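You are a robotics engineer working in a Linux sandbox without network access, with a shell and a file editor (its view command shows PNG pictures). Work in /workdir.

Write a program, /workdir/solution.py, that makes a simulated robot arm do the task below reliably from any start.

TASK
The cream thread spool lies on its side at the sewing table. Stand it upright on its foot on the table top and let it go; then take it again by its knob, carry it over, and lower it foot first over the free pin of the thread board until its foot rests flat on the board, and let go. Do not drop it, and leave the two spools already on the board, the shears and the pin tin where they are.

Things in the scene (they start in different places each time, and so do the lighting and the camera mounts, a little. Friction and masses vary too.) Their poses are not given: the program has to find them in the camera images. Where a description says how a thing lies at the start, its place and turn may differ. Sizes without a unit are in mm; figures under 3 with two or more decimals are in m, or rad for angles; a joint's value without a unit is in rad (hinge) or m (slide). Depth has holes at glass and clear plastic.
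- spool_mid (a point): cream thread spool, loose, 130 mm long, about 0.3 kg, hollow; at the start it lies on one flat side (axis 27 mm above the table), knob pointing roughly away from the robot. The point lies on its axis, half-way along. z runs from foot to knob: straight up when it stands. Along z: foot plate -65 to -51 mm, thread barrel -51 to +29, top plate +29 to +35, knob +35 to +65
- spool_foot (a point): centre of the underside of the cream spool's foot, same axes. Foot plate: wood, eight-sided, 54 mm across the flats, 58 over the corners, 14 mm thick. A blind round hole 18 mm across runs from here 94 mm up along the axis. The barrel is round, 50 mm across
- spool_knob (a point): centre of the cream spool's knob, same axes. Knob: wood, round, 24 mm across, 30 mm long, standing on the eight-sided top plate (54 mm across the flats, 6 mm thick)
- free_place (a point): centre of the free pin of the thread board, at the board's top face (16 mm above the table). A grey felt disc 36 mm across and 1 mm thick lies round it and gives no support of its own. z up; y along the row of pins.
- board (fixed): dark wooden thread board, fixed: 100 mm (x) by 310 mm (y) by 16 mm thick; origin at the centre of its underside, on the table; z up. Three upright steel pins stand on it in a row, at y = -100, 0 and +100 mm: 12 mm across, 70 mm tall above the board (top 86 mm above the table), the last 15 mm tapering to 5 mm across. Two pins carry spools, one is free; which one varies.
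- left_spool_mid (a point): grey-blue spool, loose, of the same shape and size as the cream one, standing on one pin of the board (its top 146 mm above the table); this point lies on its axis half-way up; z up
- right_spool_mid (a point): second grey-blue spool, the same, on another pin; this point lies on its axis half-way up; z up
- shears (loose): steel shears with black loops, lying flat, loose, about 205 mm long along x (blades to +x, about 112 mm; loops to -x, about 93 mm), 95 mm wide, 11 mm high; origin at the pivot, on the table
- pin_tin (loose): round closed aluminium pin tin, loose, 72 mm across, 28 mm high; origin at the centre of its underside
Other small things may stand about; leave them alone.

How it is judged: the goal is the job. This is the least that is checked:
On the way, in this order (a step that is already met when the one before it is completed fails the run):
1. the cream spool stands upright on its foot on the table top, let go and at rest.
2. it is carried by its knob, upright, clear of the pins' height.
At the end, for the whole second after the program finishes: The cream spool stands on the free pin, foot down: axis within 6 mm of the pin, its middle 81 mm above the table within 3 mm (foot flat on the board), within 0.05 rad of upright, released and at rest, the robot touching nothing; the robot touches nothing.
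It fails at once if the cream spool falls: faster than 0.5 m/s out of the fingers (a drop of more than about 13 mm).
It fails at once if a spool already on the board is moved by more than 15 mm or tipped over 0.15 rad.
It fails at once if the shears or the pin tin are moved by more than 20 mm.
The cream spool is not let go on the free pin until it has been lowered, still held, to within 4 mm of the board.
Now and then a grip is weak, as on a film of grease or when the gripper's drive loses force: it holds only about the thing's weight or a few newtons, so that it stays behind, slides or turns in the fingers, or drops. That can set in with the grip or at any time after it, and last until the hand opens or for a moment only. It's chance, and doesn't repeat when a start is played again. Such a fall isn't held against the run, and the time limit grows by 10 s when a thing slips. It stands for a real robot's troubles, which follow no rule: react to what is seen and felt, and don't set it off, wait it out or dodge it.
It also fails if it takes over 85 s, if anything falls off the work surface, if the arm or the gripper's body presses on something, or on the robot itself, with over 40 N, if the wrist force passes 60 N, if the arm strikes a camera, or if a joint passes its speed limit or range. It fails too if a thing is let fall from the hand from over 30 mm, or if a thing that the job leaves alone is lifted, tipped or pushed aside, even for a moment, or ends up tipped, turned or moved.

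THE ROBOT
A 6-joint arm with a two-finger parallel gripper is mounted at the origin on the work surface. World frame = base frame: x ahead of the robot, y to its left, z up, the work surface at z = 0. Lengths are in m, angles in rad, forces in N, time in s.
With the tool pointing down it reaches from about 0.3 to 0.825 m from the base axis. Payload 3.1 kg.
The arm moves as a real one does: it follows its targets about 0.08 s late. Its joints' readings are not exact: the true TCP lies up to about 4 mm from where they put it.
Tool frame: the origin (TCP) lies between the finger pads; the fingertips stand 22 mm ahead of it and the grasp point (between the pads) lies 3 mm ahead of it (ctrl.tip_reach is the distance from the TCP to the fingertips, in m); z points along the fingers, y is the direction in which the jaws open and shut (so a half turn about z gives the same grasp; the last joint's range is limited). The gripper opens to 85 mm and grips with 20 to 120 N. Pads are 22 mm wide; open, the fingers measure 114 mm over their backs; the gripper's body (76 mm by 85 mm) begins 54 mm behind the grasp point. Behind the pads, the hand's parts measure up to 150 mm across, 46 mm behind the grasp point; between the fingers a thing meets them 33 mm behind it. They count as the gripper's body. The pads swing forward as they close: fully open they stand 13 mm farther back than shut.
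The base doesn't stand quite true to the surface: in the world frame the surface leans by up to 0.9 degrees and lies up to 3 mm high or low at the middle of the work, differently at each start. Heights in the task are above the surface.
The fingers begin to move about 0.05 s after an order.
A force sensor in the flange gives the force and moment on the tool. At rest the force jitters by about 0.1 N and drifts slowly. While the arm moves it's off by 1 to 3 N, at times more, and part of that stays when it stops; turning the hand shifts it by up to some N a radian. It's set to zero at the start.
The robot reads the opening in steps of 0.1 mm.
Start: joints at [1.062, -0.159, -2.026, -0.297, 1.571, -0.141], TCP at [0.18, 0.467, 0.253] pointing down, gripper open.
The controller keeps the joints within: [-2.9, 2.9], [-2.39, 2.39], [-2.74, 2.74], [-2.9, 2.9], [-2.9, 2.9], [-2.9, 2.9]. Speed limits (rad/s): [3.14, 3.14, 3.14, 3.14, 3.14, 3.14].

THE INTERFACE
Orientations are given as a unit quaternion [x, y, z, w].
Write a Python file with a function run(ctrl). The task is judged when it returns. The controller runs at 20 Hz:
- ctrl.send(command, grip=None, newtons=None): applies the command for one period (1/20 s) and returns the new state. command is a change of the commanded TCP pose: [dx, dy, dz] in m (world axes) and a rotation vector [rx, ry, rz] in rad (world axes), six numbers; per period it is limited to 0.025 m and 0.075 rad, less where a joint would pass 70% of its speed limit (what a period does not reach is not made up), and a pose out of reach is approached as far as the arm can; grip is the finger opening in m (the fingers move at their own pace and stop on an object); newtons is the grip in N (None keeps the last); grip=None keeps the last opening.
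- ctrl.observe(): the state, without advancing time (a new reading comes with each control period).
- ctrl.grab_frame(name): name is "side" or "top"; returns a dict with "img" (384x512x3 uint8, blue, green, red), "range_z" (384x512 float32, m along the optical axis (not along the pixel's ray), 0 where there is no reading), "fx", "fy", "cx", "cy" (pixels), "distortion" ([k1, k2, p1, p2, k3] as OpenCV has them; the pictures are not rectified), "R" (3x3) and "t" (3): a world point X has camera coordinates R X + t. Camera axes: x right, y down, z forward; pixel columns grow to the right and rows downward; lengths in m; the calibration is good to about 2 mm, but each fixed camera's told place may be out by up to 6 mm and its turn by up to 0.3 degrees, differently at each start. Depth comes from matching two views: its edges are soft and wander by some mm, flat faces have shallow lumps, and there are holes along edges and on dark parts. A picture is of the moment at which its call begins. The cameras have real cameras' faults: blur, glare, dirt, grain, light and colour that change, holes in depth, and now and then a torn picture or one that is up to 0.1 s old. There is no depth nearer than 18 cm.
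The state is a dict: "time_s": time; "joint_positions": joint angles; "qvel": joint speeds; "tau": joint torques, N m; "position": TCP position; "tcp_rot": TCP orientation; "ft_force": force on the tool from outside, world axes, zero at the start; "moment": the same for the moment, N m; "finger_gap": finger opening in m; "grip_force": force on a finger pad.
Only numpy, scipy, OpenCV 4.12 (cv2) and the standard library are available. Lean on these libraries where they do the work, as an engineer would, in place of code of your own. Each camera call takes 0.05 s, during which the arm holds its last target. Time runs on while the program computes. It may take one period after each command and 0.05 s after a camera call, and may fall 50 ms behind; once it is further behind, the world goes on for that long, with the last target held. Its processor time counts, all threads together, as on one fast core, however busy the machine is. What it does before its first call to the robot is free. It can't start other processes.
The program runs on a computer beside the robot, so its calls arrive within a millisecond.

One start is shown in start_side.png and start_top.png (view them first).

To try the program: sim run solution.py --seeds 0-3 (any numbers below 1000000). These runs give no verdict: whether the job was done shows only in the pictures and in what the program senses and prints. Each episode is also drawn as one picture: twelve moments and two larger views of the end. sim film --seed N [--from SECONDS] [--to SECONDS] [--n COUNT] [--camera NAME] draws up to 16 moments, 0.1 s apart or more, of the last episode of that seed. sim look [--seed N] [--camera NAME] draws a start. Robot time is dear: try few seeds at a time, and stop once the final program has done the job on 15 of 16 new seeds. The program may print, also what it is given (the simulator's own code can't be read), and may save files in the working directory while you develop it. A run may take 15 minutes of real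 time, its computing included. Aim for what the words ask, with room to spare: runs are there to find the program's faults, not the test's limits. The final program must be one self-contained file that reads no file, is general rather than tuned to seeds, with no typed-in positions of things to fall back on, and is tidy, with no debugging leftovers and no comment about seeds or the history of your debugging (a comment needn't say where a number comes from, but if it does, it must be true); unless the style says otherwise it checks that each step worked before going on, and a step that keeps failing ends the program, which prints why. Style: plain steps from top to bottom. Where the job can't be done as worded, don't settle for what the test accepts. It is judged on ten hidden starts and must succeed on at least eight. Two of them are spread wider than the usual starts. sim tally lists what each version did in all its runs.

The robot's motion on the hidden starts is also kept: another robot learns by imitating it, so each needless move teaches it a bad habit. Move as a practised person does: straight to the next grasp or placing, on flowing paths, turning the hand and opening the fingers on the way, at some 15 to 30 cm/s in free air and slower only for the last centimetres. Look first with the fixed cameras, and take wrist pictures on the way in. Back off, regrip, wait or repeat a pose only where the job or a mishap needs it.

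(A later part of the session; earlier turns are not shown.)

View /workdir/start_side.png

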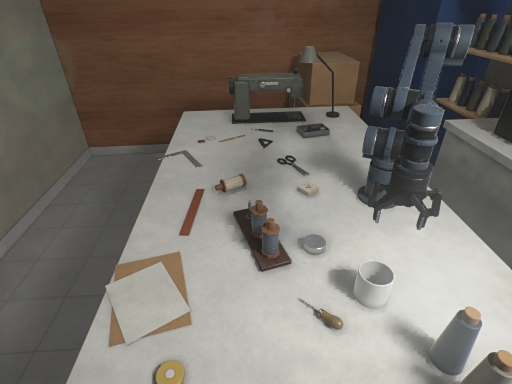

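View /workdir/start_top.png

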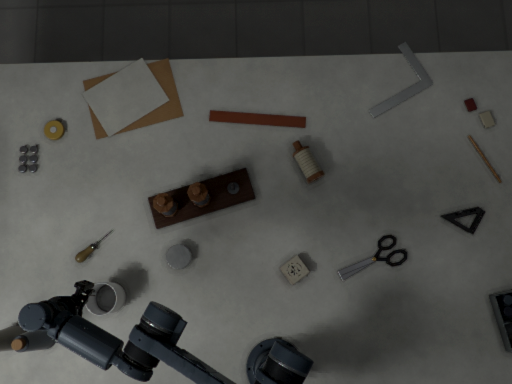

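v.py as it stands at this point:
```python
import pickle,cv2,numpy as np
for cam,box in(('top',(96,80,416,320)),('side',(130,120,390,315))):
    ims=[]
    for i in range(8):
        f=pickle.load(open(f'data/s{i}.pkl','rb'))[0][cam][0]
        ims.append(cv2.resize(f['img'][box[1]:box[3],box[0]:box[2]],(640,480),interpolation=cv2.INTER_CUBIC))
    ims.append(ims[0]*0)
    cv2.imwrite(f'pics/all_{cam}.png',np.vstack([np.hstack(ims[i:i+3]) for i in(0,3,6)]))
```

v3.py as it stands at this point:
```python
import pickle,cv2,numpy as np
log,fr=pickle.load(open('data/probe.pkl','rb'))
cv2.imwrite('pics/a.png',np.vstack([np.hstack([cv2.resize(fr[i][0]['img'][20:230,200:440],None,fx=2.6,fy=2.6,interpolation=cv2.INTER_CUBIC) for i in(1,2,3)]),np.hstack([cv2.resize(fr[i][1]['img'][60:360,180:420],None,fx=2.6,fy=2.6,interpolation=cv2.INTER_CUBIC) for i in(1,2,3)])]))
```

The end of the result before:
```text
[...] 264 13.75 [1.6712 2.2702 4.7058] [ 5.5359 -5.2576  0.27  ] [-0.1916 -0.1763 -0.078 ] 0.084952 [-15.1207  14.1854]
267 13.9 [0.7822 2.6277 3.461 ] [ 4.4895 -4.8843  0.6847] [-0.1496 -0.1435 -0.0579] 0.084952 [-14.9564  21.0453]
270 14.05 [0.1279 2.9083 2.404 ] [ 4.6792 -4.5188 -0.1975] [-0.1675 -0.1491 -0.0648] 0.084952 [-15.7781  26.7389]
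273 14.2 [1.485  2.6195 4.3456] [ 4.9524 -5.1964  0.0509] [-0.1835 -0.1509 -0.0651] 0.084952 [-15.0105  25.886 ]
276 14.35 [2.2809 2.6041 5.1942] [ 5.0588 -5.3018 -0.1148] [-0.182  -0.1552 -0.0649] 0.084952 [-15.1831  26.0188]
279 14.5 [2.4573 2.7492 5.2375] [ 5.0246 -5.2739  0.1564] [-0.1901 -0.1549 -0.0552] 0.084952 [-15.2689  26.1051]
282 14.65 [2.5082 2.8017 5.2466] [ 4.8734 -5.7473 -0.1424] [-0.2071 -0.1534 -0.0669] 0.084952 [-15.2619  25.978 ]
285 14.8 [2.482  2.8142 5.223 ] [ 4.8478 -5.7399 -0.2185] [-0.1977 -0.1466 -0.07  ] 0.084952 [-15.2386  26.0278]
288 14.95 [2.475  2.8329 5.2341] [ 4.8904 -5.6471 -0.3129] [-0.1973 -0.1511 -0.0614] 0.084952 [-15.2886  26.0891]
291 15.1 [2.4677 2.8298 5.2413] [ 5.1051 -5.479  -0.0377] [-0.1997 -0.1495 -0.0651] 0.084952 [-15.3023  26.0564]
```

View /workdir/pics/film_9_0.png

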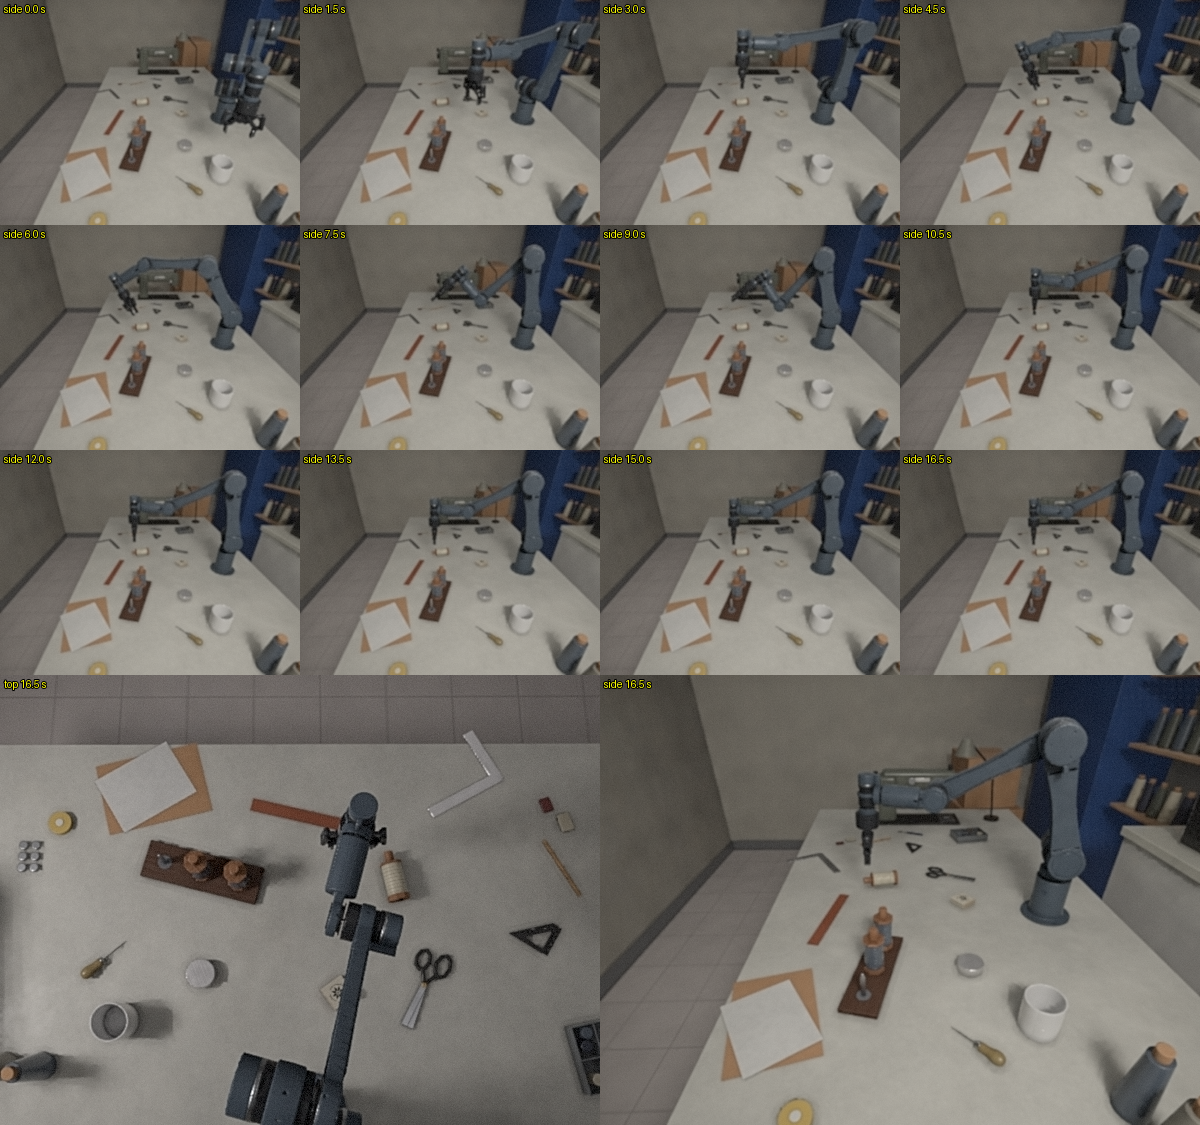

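```bash
cd /workdir; cat > p1_vision.py <<'E'
"""Stand the cream spool on its foot, then set it on the free pin of the thread board.

Everything is worked out in the table frame: the base frame, leaned so that the table top
is z = 0. A hand pose is [x, y, z, yaw, roll, tilt] of the TCP; with all angles zero the
fingers point down and the jaws open along y. The job itself is at the end, in run().
"""
from collections import namedtuple
from itertools import combinations, product

import cv2
import numpy as np
from scipy.interpolate import BSpline
from scipy.optimize import least_squares
from scipy.spatial import cKDTree
from scipy.spatial.transform import Rotation
from scipy.special import expit

cv2.setNumThreads(1)
UP = np.array([0.0, 0.0, 1.0])
MID_REACH = np.array([0.56, 0.0, 0.0])

# Spool, measured along its axis from the foot, and board.
SPOOL_LENGTH, PLATE_MID, PLATE_TOP, FLAT_RADIUS, KNOB_WIDTH = 0.130, 0.097, 0.100, 0.027, 0.024
BOARD_TOP, PIN_TOP, PIN_PITCH = 0.016, 0.086, 0.100

# First guesses of the colours (blue, green, red), as shares of the table's colour.
WOOD, CREAM, BLUE, DARK, GREY = range(5)
PALETTE = np.array([[0.25, 0.42, 0.75], [0.80, 0.95, 1.00], [0.50, 0.45, 0.40],
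                    [0.16, 0.20, 0.30], [0.55, 0.55, 0.55]], np.float32)

Spool = namedtuple("Spool", "foot axis")
Board = namedtuple("Board", "centre yaw pin")


class Setback(Exception):
    """A step did not work; the job may be taken up again after a fresh look."""


class Stuck(Exception):
    """The job cannot go on."""


def unit(v):
    return v / np.linalg.norm(v)


def heading(yaw):
    return np.array([np.cos(yaw), np.sin(yaw), 0.0])


def at_height(point, z):
    return np.array([point[0], point[1], z])


def lean(spool):
    """Angle between the spool's axis and the vertical."""
    return np.arccos(np.clip(spool.axis[2], -1, 1))


def turn_between(a, b):
    """The shortest rotation that takes direction a to direction b."""
    return Rotation.align_vectors([b], [a])[0]


# ---------------------------------------------------------------- shapes

def prism(radius, z0, z1, sides):
    angle = (np.arange(sides) + 0.5) * 2 * np.pi / sides
    ring = radius * np.c_[np.cos(angle), np.sin(angle)]
    return np.vstack([np.c_[ring, np.full(sides, z)] for z in (z0, z1)])


SPOOL_PARTS = [prism(0.029, 0.0, 0.014, 8), prism(0.0253, 0.014, 0.094, 16),
               prism(0.029, 0.094, PLATE_TOP, 8), prism(0.0122, PLATE_TOP, SPOOL_LENGTH, 12)]
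SLAB = np.array(list(product((-0.155, 0.155), (-0.05, 0.05), (0.0, BOARD_TOP))))
FELT = prism(0.018, BOARD_TOP, BOARD_TOP + 0.001, 16)
PIN = prism(0.006, BOARD_TOP, PIN_TOP - 0.005, 8)


def spool_shape(spool, eye, thread=CREAM):
    """The spool as convex (corners, colour) parts, those farthest from the eye first."""
    across = unit(np.cross(UP if abs(spool.axis[2]) < 0.7 else heading(0), spool.axis))
    frame = np.array([across, np.cross(spool.axis, across), spool.axis])
    parts = [(corners @ frame + spool.foot, colour)
             for corners, colour in zip(SPOOL_PARTS, (WOOD, thread, WOOD, WOOD))]
    return parts if (eye - spool.foot) @ spool.axis > SPOOL_LENGTH / 2 else parts[::-1]


def board_shape(centre, yaw, free, eye):
    """The board with its row along yaw; of the pins -1, 0 and 1 only `free` is bare."""
    parts = [(Rotation.from_euler("z", yaw).apply(SLAB) + centre, DARK)]
    places = {i: centre + i * PIN_PITCH * heading(yaw) for i in (-1, 0, 1)}
    for i in sorted(places, key=lambda i: -np.linalg.norm(places[i] - eye)):
        if i == free:
            parts += [(FELT + places[i], GREY), (PIN + places[i], GREY)]
        else:
            parts += spool_shape(Spool(places[i] + BOARD_TOP * UP, UP), eye, BLUE)
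    return parts


# ---------------------------------------------------------------- seeing

class Camera:
    """A fixed camera, its latest picture, and its pose in the table frame."""

    def __init__(self, ctrl, name):
        self.ctrl, self.name = ctrl, name
        frame = self.shoot(3)
        self.K = np.array([[frame["fx"], 0, frame["cx"]], [0, frame["fy"], frame["cy"]], [0, 0, 1]])
        self.distortion = np.array(frame["distortion"], float)
        self.R = np.array(frame["R"], float)
        self.eye = -self.R.T @ frame["t"]
        rows, cols = self.depth.shape
        pixels = np.dstack(np.meshgrid(np.arange(cols), np.arange(rows))).astype(np.float32)
        flat = cv2.undistortPoints(pixels.reshape(-1, 1, 2), self.K, self.distortion)
        self.rays = np.dstack([flat.reshape(rows, cols, 2), np.ones((rows, cols), np.float32)])
        self.level()
        self.backdrop, self.backdrop_depth = self.colours(), self.depth.copy()

    def shoot(self, count):
        """Take one picture, or the median of three."""
        frames = [self.ctrl.grab_frame(self.name) for _ in range(count)]

        def median(key):
            a, b, c = (frames[i % count][key] for i in range(3))
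            return np.maximum(np.minimum(a, b), np.minimum(np.maximum(a, b), c))

        self.image, self.depth = median("img"), median("range_z")
        return frames[0]

    def level(self):
        """Fit the table plane and restate the camera's pose relative to it."""
        points = (self.cloud() - MID_REACH)[::3, ::3]
        near = np.hypot(points[..., 0], 0.6 * points[..., 1]) < 0.32
        plane = np.zeros(3)
        for tolerance in (0.03, 0.012, 0.008, 0.007):
            self.on_table = near & (abs(points @ [-plane[0], -plane[1], 1] - plane[2]) < tolerance)
            x, y, z = points[self.on_table].T
            plane = np.linalg.lstsq(np.c_[x, y, np.ones_like(x)], z, rcond=None)[0]
        self.table_normal = unit(np.array([-plane[0], -plane[1], 1]))
        self.carry(MID_REACH + plane[2] * UP, MID_REACH, turn_between(self.table_normal, UP))

    def carry(self, old, new, turn):
        """Correct the pose so that what was seen at `old` is seen at `new`, turned."""
        self.eye = turn.apply(self.eye - old) + new
        self.R = self.R @ turn.as_matrix().T

    def cloud(self):
        depth = np.where(self.depth > 0, self.depth, np.nan)
        return cv2.transform(self.rays * depth[..., None], np.c_[self.R.T, self.eye])

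    def colours(self):
        """The picture in shares of the table's colour, which takes the lighting out."""
        table = np.median(self.image[::3, ::3][self.on_table], axis=0)
        return self.image / np.maximum(table, 1).astype(np.float32)

    def project(self, points):
        local = (np.atleast_2d(points) - self.eye) @ self.R.T
        return cv2.projectPoints(local, np.zeros(3), np.zeros(3), self.K, self.distortion)[0][:, 0]


def appearance(colours):
    """Two hue channels, which shadows leave alone, and a weak brightness channel."""
    mix = np.array([[-1, 0, 1], [0, -1, 1], [0.12, 0.12, 0.12]], np.float32)
    return cv2.transform(np.log(colours + 0.08), mix)


class Patch:
    """The part of a picture round a shape, to be compared with drawings of that shape."""

    def __init__(self, camera, corners, hand_in_view):
        self.camera, self.palette = camera, PALETTE
        pixels = camera.project(corners)
        size = np.array(camera.depth.shape[::-1])
        self.origin = np.clip(pixels.min(0).astype(int) - 8, 0, size - 2)
        end = np.clip(pixels.max(0).astype(int) + 9, self.origin + 2, size)
        window = np.s_[self.origin[1]:end[1], self.origin[0]:end[0]]
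        self.colours, self.backdrop = camera.colours()[window], camera.backdrop[window]
        self.seen = appearance(self.colours)
        nearest = ((corners - camera.eye) @ camera.R[2]).min()
        depth = camera.depth[window]
        hidden = (depth > 0) & (depth < nearest - 0.025)
        if hand_in_view:
            hidden |= (self.colours[..., 2] < 0.4) & (self.seen[..., 0] < 0.2)
        self.visible = cv2.erode(np.float32(~hidden), np.ones((3, 3)))[..., None]

    def draw(self, parts, canvas, palette):
        """Paint the parts over the canvas, with edges as soft as the camera's."""
        canvas = canvas.copy()
        for corners, colour in parts:
            hull = cv2.convexHull(np.float32(self.camera.project(corners) - self.origin))[:, 0]
            x0, y0 = np.clip(hull.min(0).astype(int) - 3, 0, canvas.shape[1::-1])
            x1, y1 = np.clip(hull.max(0).astype(int) + 5, 0, canvas.shape[1::-1])
            edges = np.roll(hull, -1, axis=0) - hull
            ex, ey = (edges.T / (np.hypot(*edges.T) + 1e-9))[..., None, None]
            hx, hy = hull.T[..., None, None]
            xs, ys = np.arange(x0, x1, dtype=np.float32), np.arange(y0, y1, dtype=np.float32)
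            outside = (ey * (xs - hx) - ex * (ys[:, None] - hy)).max(0)
            area = canvas[y0:y1, x0:x1]
            area += expit(-outside / 0.45)[..., None] * (palette[colour] - area)
        return canvas

    def learn_colours(self, parts):
        """Take each material's colour from the pixels that it covers."""
        count = len(PALETTE)
        cover = self.draw(parts, np.zeros(self.seen.shape[:2] + (count,)), np.eye(count))
        weight = (cover ** 4 * self.visible).reshape(-1, count)
        total = weight.T @ self.colours.reshape(-1, 3) + 3 * PALETTE
        self.palette = np.float32(total / (weight.sum(0)[:, None] + 3))

    def mismatch(self, parts, blur=0):
        error = appearance(self.draw(parts, self.backdrop, self.palette)) - self.seen
        error *= self.visible
        if blur:
            error = cv2.GaussianBlur(error, (0, 0), blur)[::blur, ::blur]
        return error.ravel().astype(float)


def fit_shape(cameras, shape, guesses, hand_in_view=False, stiffness=0.01):
    """Fit shape(parameters, eye) to the pictures, starting from the best of the guesses.

    A parameter step of 1 should move the shape by about 1 mm. Returns the parameters and
    the share of the pictures' difference from the backdrop that the shape explains where
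    it is drawn.
    """
    patches = [Patch(c, np.vstack([p for g in guesses for p, _ in shape(g, c.eye)]), hand_in_view)
               for c in cameras]

    def mismatch(x, blur):
        return np.concatenate([p.mismatch(shape(x, p.camera.eye), blur) for p in patches])

    def residual(x, blur):
        return np.r_[mismatch(x, blur), stiffness * (x - start)]

    def jacobian(x, blur):
        here = residual(x, blur)
        return np.array([(residual(x + d, blur) - here) / 0.1 for d in 0.1 * np.eye(len(x))]).T, here

    x = start = min(guesses, key=lambda g: np.sum(mismatch(g, 2) ** 2))
    for blur, enough in ((2, 0.7), (0, 0.15)):
        for _ in range(8):
            slope, here = jacobian(x, blur)
            step = -np.linalg.solve(slope.T @ slope, slope.T @ here)
            x = x + step
            if abs(step).max() < enough:
                break
        for p in patches:
            p.learn_colours(shape(x, p.camera.eye))
    drawn, bare = mismatch(x, 0), np.concatenate([p.mismatch([]) for p in patches])
    covered = abs(drawn - bare) > 0.05
    return x, 1 - (np.sum(drawn[covered] ** 2) + 1) / (np.sum(bare[covered] ** 2) + 1)


def blobs(cloud, low, high):
    """Point sets of the connected picture regions between two heights."""
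    mask = cv2.medianBlur(np.uint8(cloud[..., 2] > low), 3)
    count, labels, stats, _ = cv2.connectedComponentsWithStats(mask)
    for i in range(1, count):
        if 80 < stats[i, cv2.CC_STAT_AREA] < 2500:
            points = cloud[labels == i]
            points = points[np.isfinite(points[:, 2])]
            if np.percentile(points[:, 2], 95) < high:
                yield points


def find_board(top, side):
    """Locate the board in both cameras and make the two agree on where it is."""
    tops = [at_height(np.median(p, axis=0), 0) for p in blobs(top.cloud(), 0.095, 0.165)]
    brightness = top.colours().mean(axis=2)
    layouts = []
    for a, b in combinations(tops, 2):
        span, yaw = np.linalg.norm(b - a), np.arctan2(*(b - a)[1::-1])
        if abs(span - 2 * PIN_PITCH) < 0.02:
            layouts.append(((a + b) / 2, yaw, 0))
        elif abs(span - PIN_PITCH) < 0.02:
            layouts += [(a, yaw, -1), (b, yaw, 1)]
    if not layouts:
        raise Setback("the thread board is not to be seen")

    def lightness_round_free_pin(layout):
        centre, yaw, free = layout
        ring = prism(0.035, BOARD_TOP, BOARD_TOP, 12) + centre + free * PIN_PITCH * heading(yaw)
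        return np.median(cv2.remap(brightness, np.float32([top.project(ring)]), None,
                                   cv2.INTER_LINEAR, borderValue=1))

    centre, yaw, free = min(layouts, key=lightness_round_free_pin)

    def placed(x):
        return centre + at_height(x, 0) / 1000, yaw + x[2] / 150

    fits, x = [], np.zeros(3)
    for camera in (top, side):
        x, match = fit_shape([camera], lambda x, eye: board_shape(*placed(x), free, eye), [x])
        print("DBG board", camera.name, x.round(1), round(match, 2), free)
        if match < 0.5:
            raise Setback(f"the board does not match the {camera.name} picture")
        fits.append(x)
    agreed, agreed_yaw = placed(np.mean(fits, axis=0))
    for camera, x in zip((top, side), fits):
        seen, seen_yaw = placed(x)
        camera.carry(seen, agreed, Rotation.from_euler("z", (agreed_yaw - seen_yaw) / 2))
    return Board(agreed, agreed_yaw, agreed + free * PIN_PITCH * heading(agreed_yaw))


def fit_spool(cameras, guesses, shifts, turns, pivot):
    """Refine the best guess of the spool; it may shift along and turn about the given axes.

    It turns about the point `pivot` up its axis. Returns the spool and how well it matches.
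    """
    shifts, turns = np.reshape(shifts, (-1, 3)), np.reshape(turns, (-1, 3))
    return None
E
cat > t1.py <<'E'
import pickle,time,sys
exec(open('p1_vision.py').read())
np.set_printoptions(precision=3,suppress=True,linewidth=170)
class C:
    def __init__(s,fr): s.fr={k:list(v) for k,v in fr.items()}
    def grab_frame(s,n): return s.fr[n].pop(0)
rows=[]
for i in range(8):
    c=C(pickle.load(open(f'data/s{i}.pkl','rb'))[0]);t=time.process_time()
    top,side=Camera(c,'top'),Camera(c,'side');t1=time.process_time()
    b=find_board(top,side);print(i,b,round(t1-t,2),round(time.process_time()-t1,2))
    free=int(round((b.pin-b.centre)@heading(b.yaw)/.1))
    print('  freez',fit_shape([top],lambda x,eye:board_shape(b.centre+x[:3]/1000,b.yaw+x[3]/150,free,eye),[np.zeros(4)]))
    for p in blobs(top.cloud(),.034,.07):
        m=p.mean(0);w,v=np.linalg.eigh(np.cov(p[:,:2].T));print('  blob',m,np.sqrt(w),len(p),np.hypot(*m[:2]))
        if not(.022<np.sqrt(w[1])<.04 and .008<np.sqrt(w[0])<.018): continue
        yaw=np.arctan2(v[1,1],v[0,1])
        def sh(x,eye):
            a=heading(yaw+x[2]/57.3);return spool_shape(Spool(at_height(m+x/1000,.027)-.055*a,a),eye)
        row=[]
        for cams in([top],[side],[top,side]):
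            t=time.process_time();x,q=fit_shape(cams,sh,[np.zeros(3),np.array([0,0,180.])]);print('   ',x,round(q,2),round(time.process_time()-t,2))
            if len(cams)==1:
              for parts in (sh(x,cams[0].eye),board_shape(b.centre,b.yaw,free,cams[0].eye)):
                P=Patch(cams[0],np.vstack([a for a,_ in parts]),False);P.learn_colours(parts)
                row+=[cv2.resize(np.uint8(np.clip(z*200,0,255)),(200,200),interpolation=cv2.INTER_CUBIC) for z in(P.colours,P.draw(parts,P.backdrop,P.palette))]
              print('     ',P.palette[[0,2,3,4]].ravel())
        rows.append(np.hstack(row))
cv2.imwrite('pics/a.png',np.vstack(rows))
E
sed -i 's/self.backdrop, self.backdrop_depth = self.colours(), self.depth.copy()/self.backdrop = np.ones((rows, cols, 3), np.float32)/' p1_vision.py
OMP_NUM_THREADS=1 OPENBLAS_NUM_THREADS=1 python3 t1.py
```

View /workdir/pics/a.png

```text
DBG board top [ 7.5  5.5 -1.5] 0.84 -1
DBG board side [-0.9  2.4 -0.1] 0.97 -1
0 Board(centre=array([0.588, 0.282, 0.   ]), yaw=np.float64(-1.8245087702376794), pin=array([0.613, 0.379, 0.   ])) 0.08 0.12
  freez (array([ 22.092,  19.945, -78.308,   0.52 ]), np.float64(0.8399503285649417))
  blob [ 0.562 -0.214  0.045] [0.012 0.031] 501 0.6011672
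    [ -0.316  -2.16  183.191] 0.94 0.02
      [0.346 0.459 0.656 0.391 0.374 0.389 0.361 0.397 0.48  0.501 0.472 0.465]
    [  0.395   2.914 184.512] 0.91 0.04
      [0.372 0.494 0.698 0.568 0.506 0.477 0.262 0.32  0.44  0.533 0.51  0.52 ]
    [ -0.242  -2.01  183.244] 0.93 0.04
  blob [0.208 0.444 0.053] [0.009 0.024] 190 0.48984537
    [  1.702 -27.712 178.367] 0.86 0.04
      [0.346 0.459 0.656 0.391 0.374 0.389 0.361 0.397 0.48  0.501 0.472 0.465]
    [ -4.321 -11.246  -5.572] 0.74 0.06
      [0.372 0.494 0.698 0.568 0.506 0.477 0.262 0.32  0.44  0.533 0.51  0.52 ]
    [ -3.541 -22.449  -4.974] 0.8 0.11
DBG board top [ 1.5 -1.9 -1.4] 0.97 -1
DBG board side [  5.2 -14.3  -2.2] 0.96 -1
1 Board(centre=array([ 0.362, -0.203,  0.   ]), yaw=np.float64(1.6670438662755076), pin=array([ 0.372, -0.303,  0.   ])) 0.09 0.11
  freez (array([ 0.016,  0.003, -0.038,  0.199]), np.float64(0.9682051249363972))
  blob [0.598 0.237 0.046] [0.012 0.03 ] 452 0.6433614
    [  6.778   2.311 183.586] 0.93 0.02
      [0.212 0.314 0.483 0.191 0.184 0.206 0.151 0.187 0.252 0.322 0.305 0.292]
    [  5.318   5.734 181.812] 0.9 0.04
      [0.311 0.394 0.555 0.453 0.416 0.395 0.216 0.247 0.326 0.519 0.514 0.519]
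    [  6.261   2.921 183.455] 0.92 0.04
DBG board top [ 3.2 -1.1 -0.7] 0.89 -1
DBG board side [ 4.5  3.  -0.8] 0.97 -1
2 Board(centre=array([0.485, 0.203, 0.   ]), yaw=np.float64(1.6940017390369715), pin=array([0.497, 0.104, 0.   ])) 0.06 0.11
  freez (array([-0.201, -0.094,  1.119,  0.03 ]), np.float64(0.8936456749283771))
  blob [ 0.63  -0.186  0.045] [0.011 0.031] 440 0.65674645
    [ -1.005  -0.909 184.862] 0.9 0.02
      [0.189 0.353 0.563 0.13  0.14  0.169 0.081 0.126 0.222 0.242 0.234 0.235]
    [ -0.074   1.195 184.077] 0.95 0.02
      [0.353 0.496 0.689 0.551 0.507 0.477 0.249 0.294 0.406 0.505 0.502 0.512]
    [ -0.903  -0.823 184.784] 0.91 0.03
DBG board top [4.7 5.5 0.3] 0.9 0
DBG board side [ 5.3 16.3 -0.1] 0.97 0
3 Board(centre=array([0.49 , 0.311, 0.   ]), yaw=np.float64(1.8136277645526195), pin=array([0.49 , 0.311, 0.   ])) 0.05 0.13
  freez (array([  1.893,   1.935, -10.912,   0.095]), np.float64(0.9065388374136919))
  blob [ 0.46  -0.098  0.046] [0.012 0.032] 505 0.4700154
    [  6.126   0.982 183.751] 0.93 0.02
      [0.392 0.538 0.668 0.285 0.339 0.329 0.295 0.384 0.457 0.432 0.444 0.416]
    [  4.928   2.189 183.775] 0.95 0.03
      [0.378 0.501 0.681 0.607 0.546 0.514 0.297 0.362 0.501 0.501 0.49  0.516]
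    [  5.784   1.201 183.733] 0.94 0.04
DBG board top [2.1 0.6 7.7] 0.9 -1
DBG board side [ 5.7 -1.2  8.4] 0.95 -1
4 Board(centre=array([0.571, 0.114, 0.   ]), yaw=np.float64(-1.9704236128666426), pin=array([0.61 , 0.206, 0.   ])) 0.06 0.12
  freez (array([-2.194, -0.486,  9.365, -0.153]), np.float64(0.8976308211683277))
  blob [ 0.526 -0.306  0.047] [0.012 0.03 ] 505 0.60856754
    [  7.702  -4.34  181.765] 0.89 0.02
      [0.223 0.382 0.564 0.208 0.238 0.284 0.179 0.281 0.402 0.418 0.443 0.46 ]
    [ 10.14    0.075 180.745] 0.92 0.03
      [0.326 0.455 0.634 0.473 0.442 0.455 0.318 0.381 0.521 0.512 0.506 0.555]
    [  8.035  -4.148 181.703] 0.9 0.04
DBG board top [ 2.6  1.3 -0.1] 0.91 -1
DBG board side [3.5 3.  0.3] 0.96 -1
5 Board(centre=array([0.493, 0.161, 0.   ]), yaw=np.float64(-1.5568859666458679), pin=array([0.492, 0.261, 0.   ])) 0.05 0.11
  freez (array([-2.283, -0.781, 12.685, -0.167]), np.float64(0.913775361985185))
  blob [ 0.555 -0.305  0.046] [0.013 0.032] 534 0.6335907
    [  5.428  -5.51  182.629] 0.89 0.02
      [0.295 0.383 0.531 0.237 0.226 0.239 0.257 0.286 0.356 0.521 0.488 0.484]
    [  6.961  -5.396 205.   ] 0.61 0.05
      [0.407 0.525 0.726 0.582 0.534 0.525 0.277 0.331 0.469 0.584 0.56  0.599]
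    [  5.494  -5.256 182.558] 0.9 0.05
DBG board top [5.  0.8 5.7] 0.91 -1
DBG board side [ 8.5 11.7  5.4] 0.94 -1
6 Board(centre=array([0.432, 0.276, 0.   ]), yaw=np.float64(1.6077651055818627), pin=array([0.436, 0.176, 0.   ])) 0.06 0.14
  freez (array([  1.283,   1.841, -10.424,   0.026]), np.float64(0.9127490925285929))
  blob [ 0.552 -0.199  0.044] [0.01  0.031] 420 0.5864957
    [  1.053  -3.868 180.909] 0.93 0.02
      [0.26  0.43  0.66  0.193 0.185 0.229 0.139 0.186 0.295 0.4   0.368 0.382]
    [ -0.561  -1.494 182.211] 0.9 0.04
      [0.385 0.525 0.702 0.508 0.482 0.474 0.312 0.359 0.451 0.537 0.526 0.546]
    [  0.867  -3.808 180.957] 0.93 0.04
DBG board top [ 5.9 -5.3  3.6] 0.96 0
DBG board side [8.4 3.3 4.8] 0.97 0
7 Board(centre=array([ 0.558, -0.291,  0.   ]), yaw=np.float64(-1.9562049957769911), pin=array([ 0.558, -0.291,  0.   ])) 0.06 0.12
  freez (array([-1.213,  1.244,  5.233, -0.271]), np.float64(0.9630888249799936))
  blob [0.469 0.209 0.046] [0.012 0.029] 492 0.51311946
    [  3.451  -1.375 180.402] 0.86 0.02
      [0.192 0.297 0.46  0.365 0.326 0.315 0.094 0.151 0.271 0.36  0.336 0.329]
    [  5.202  -1.186 178.1  ] 0.86 0.03
      [0.329 0.42  0.551 0.485 0.448 0.416 0.236 0.3   0.403 0.452 0.457 0.461]
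    [  3.862  -1.454 180.368] 0.86 0.05
```

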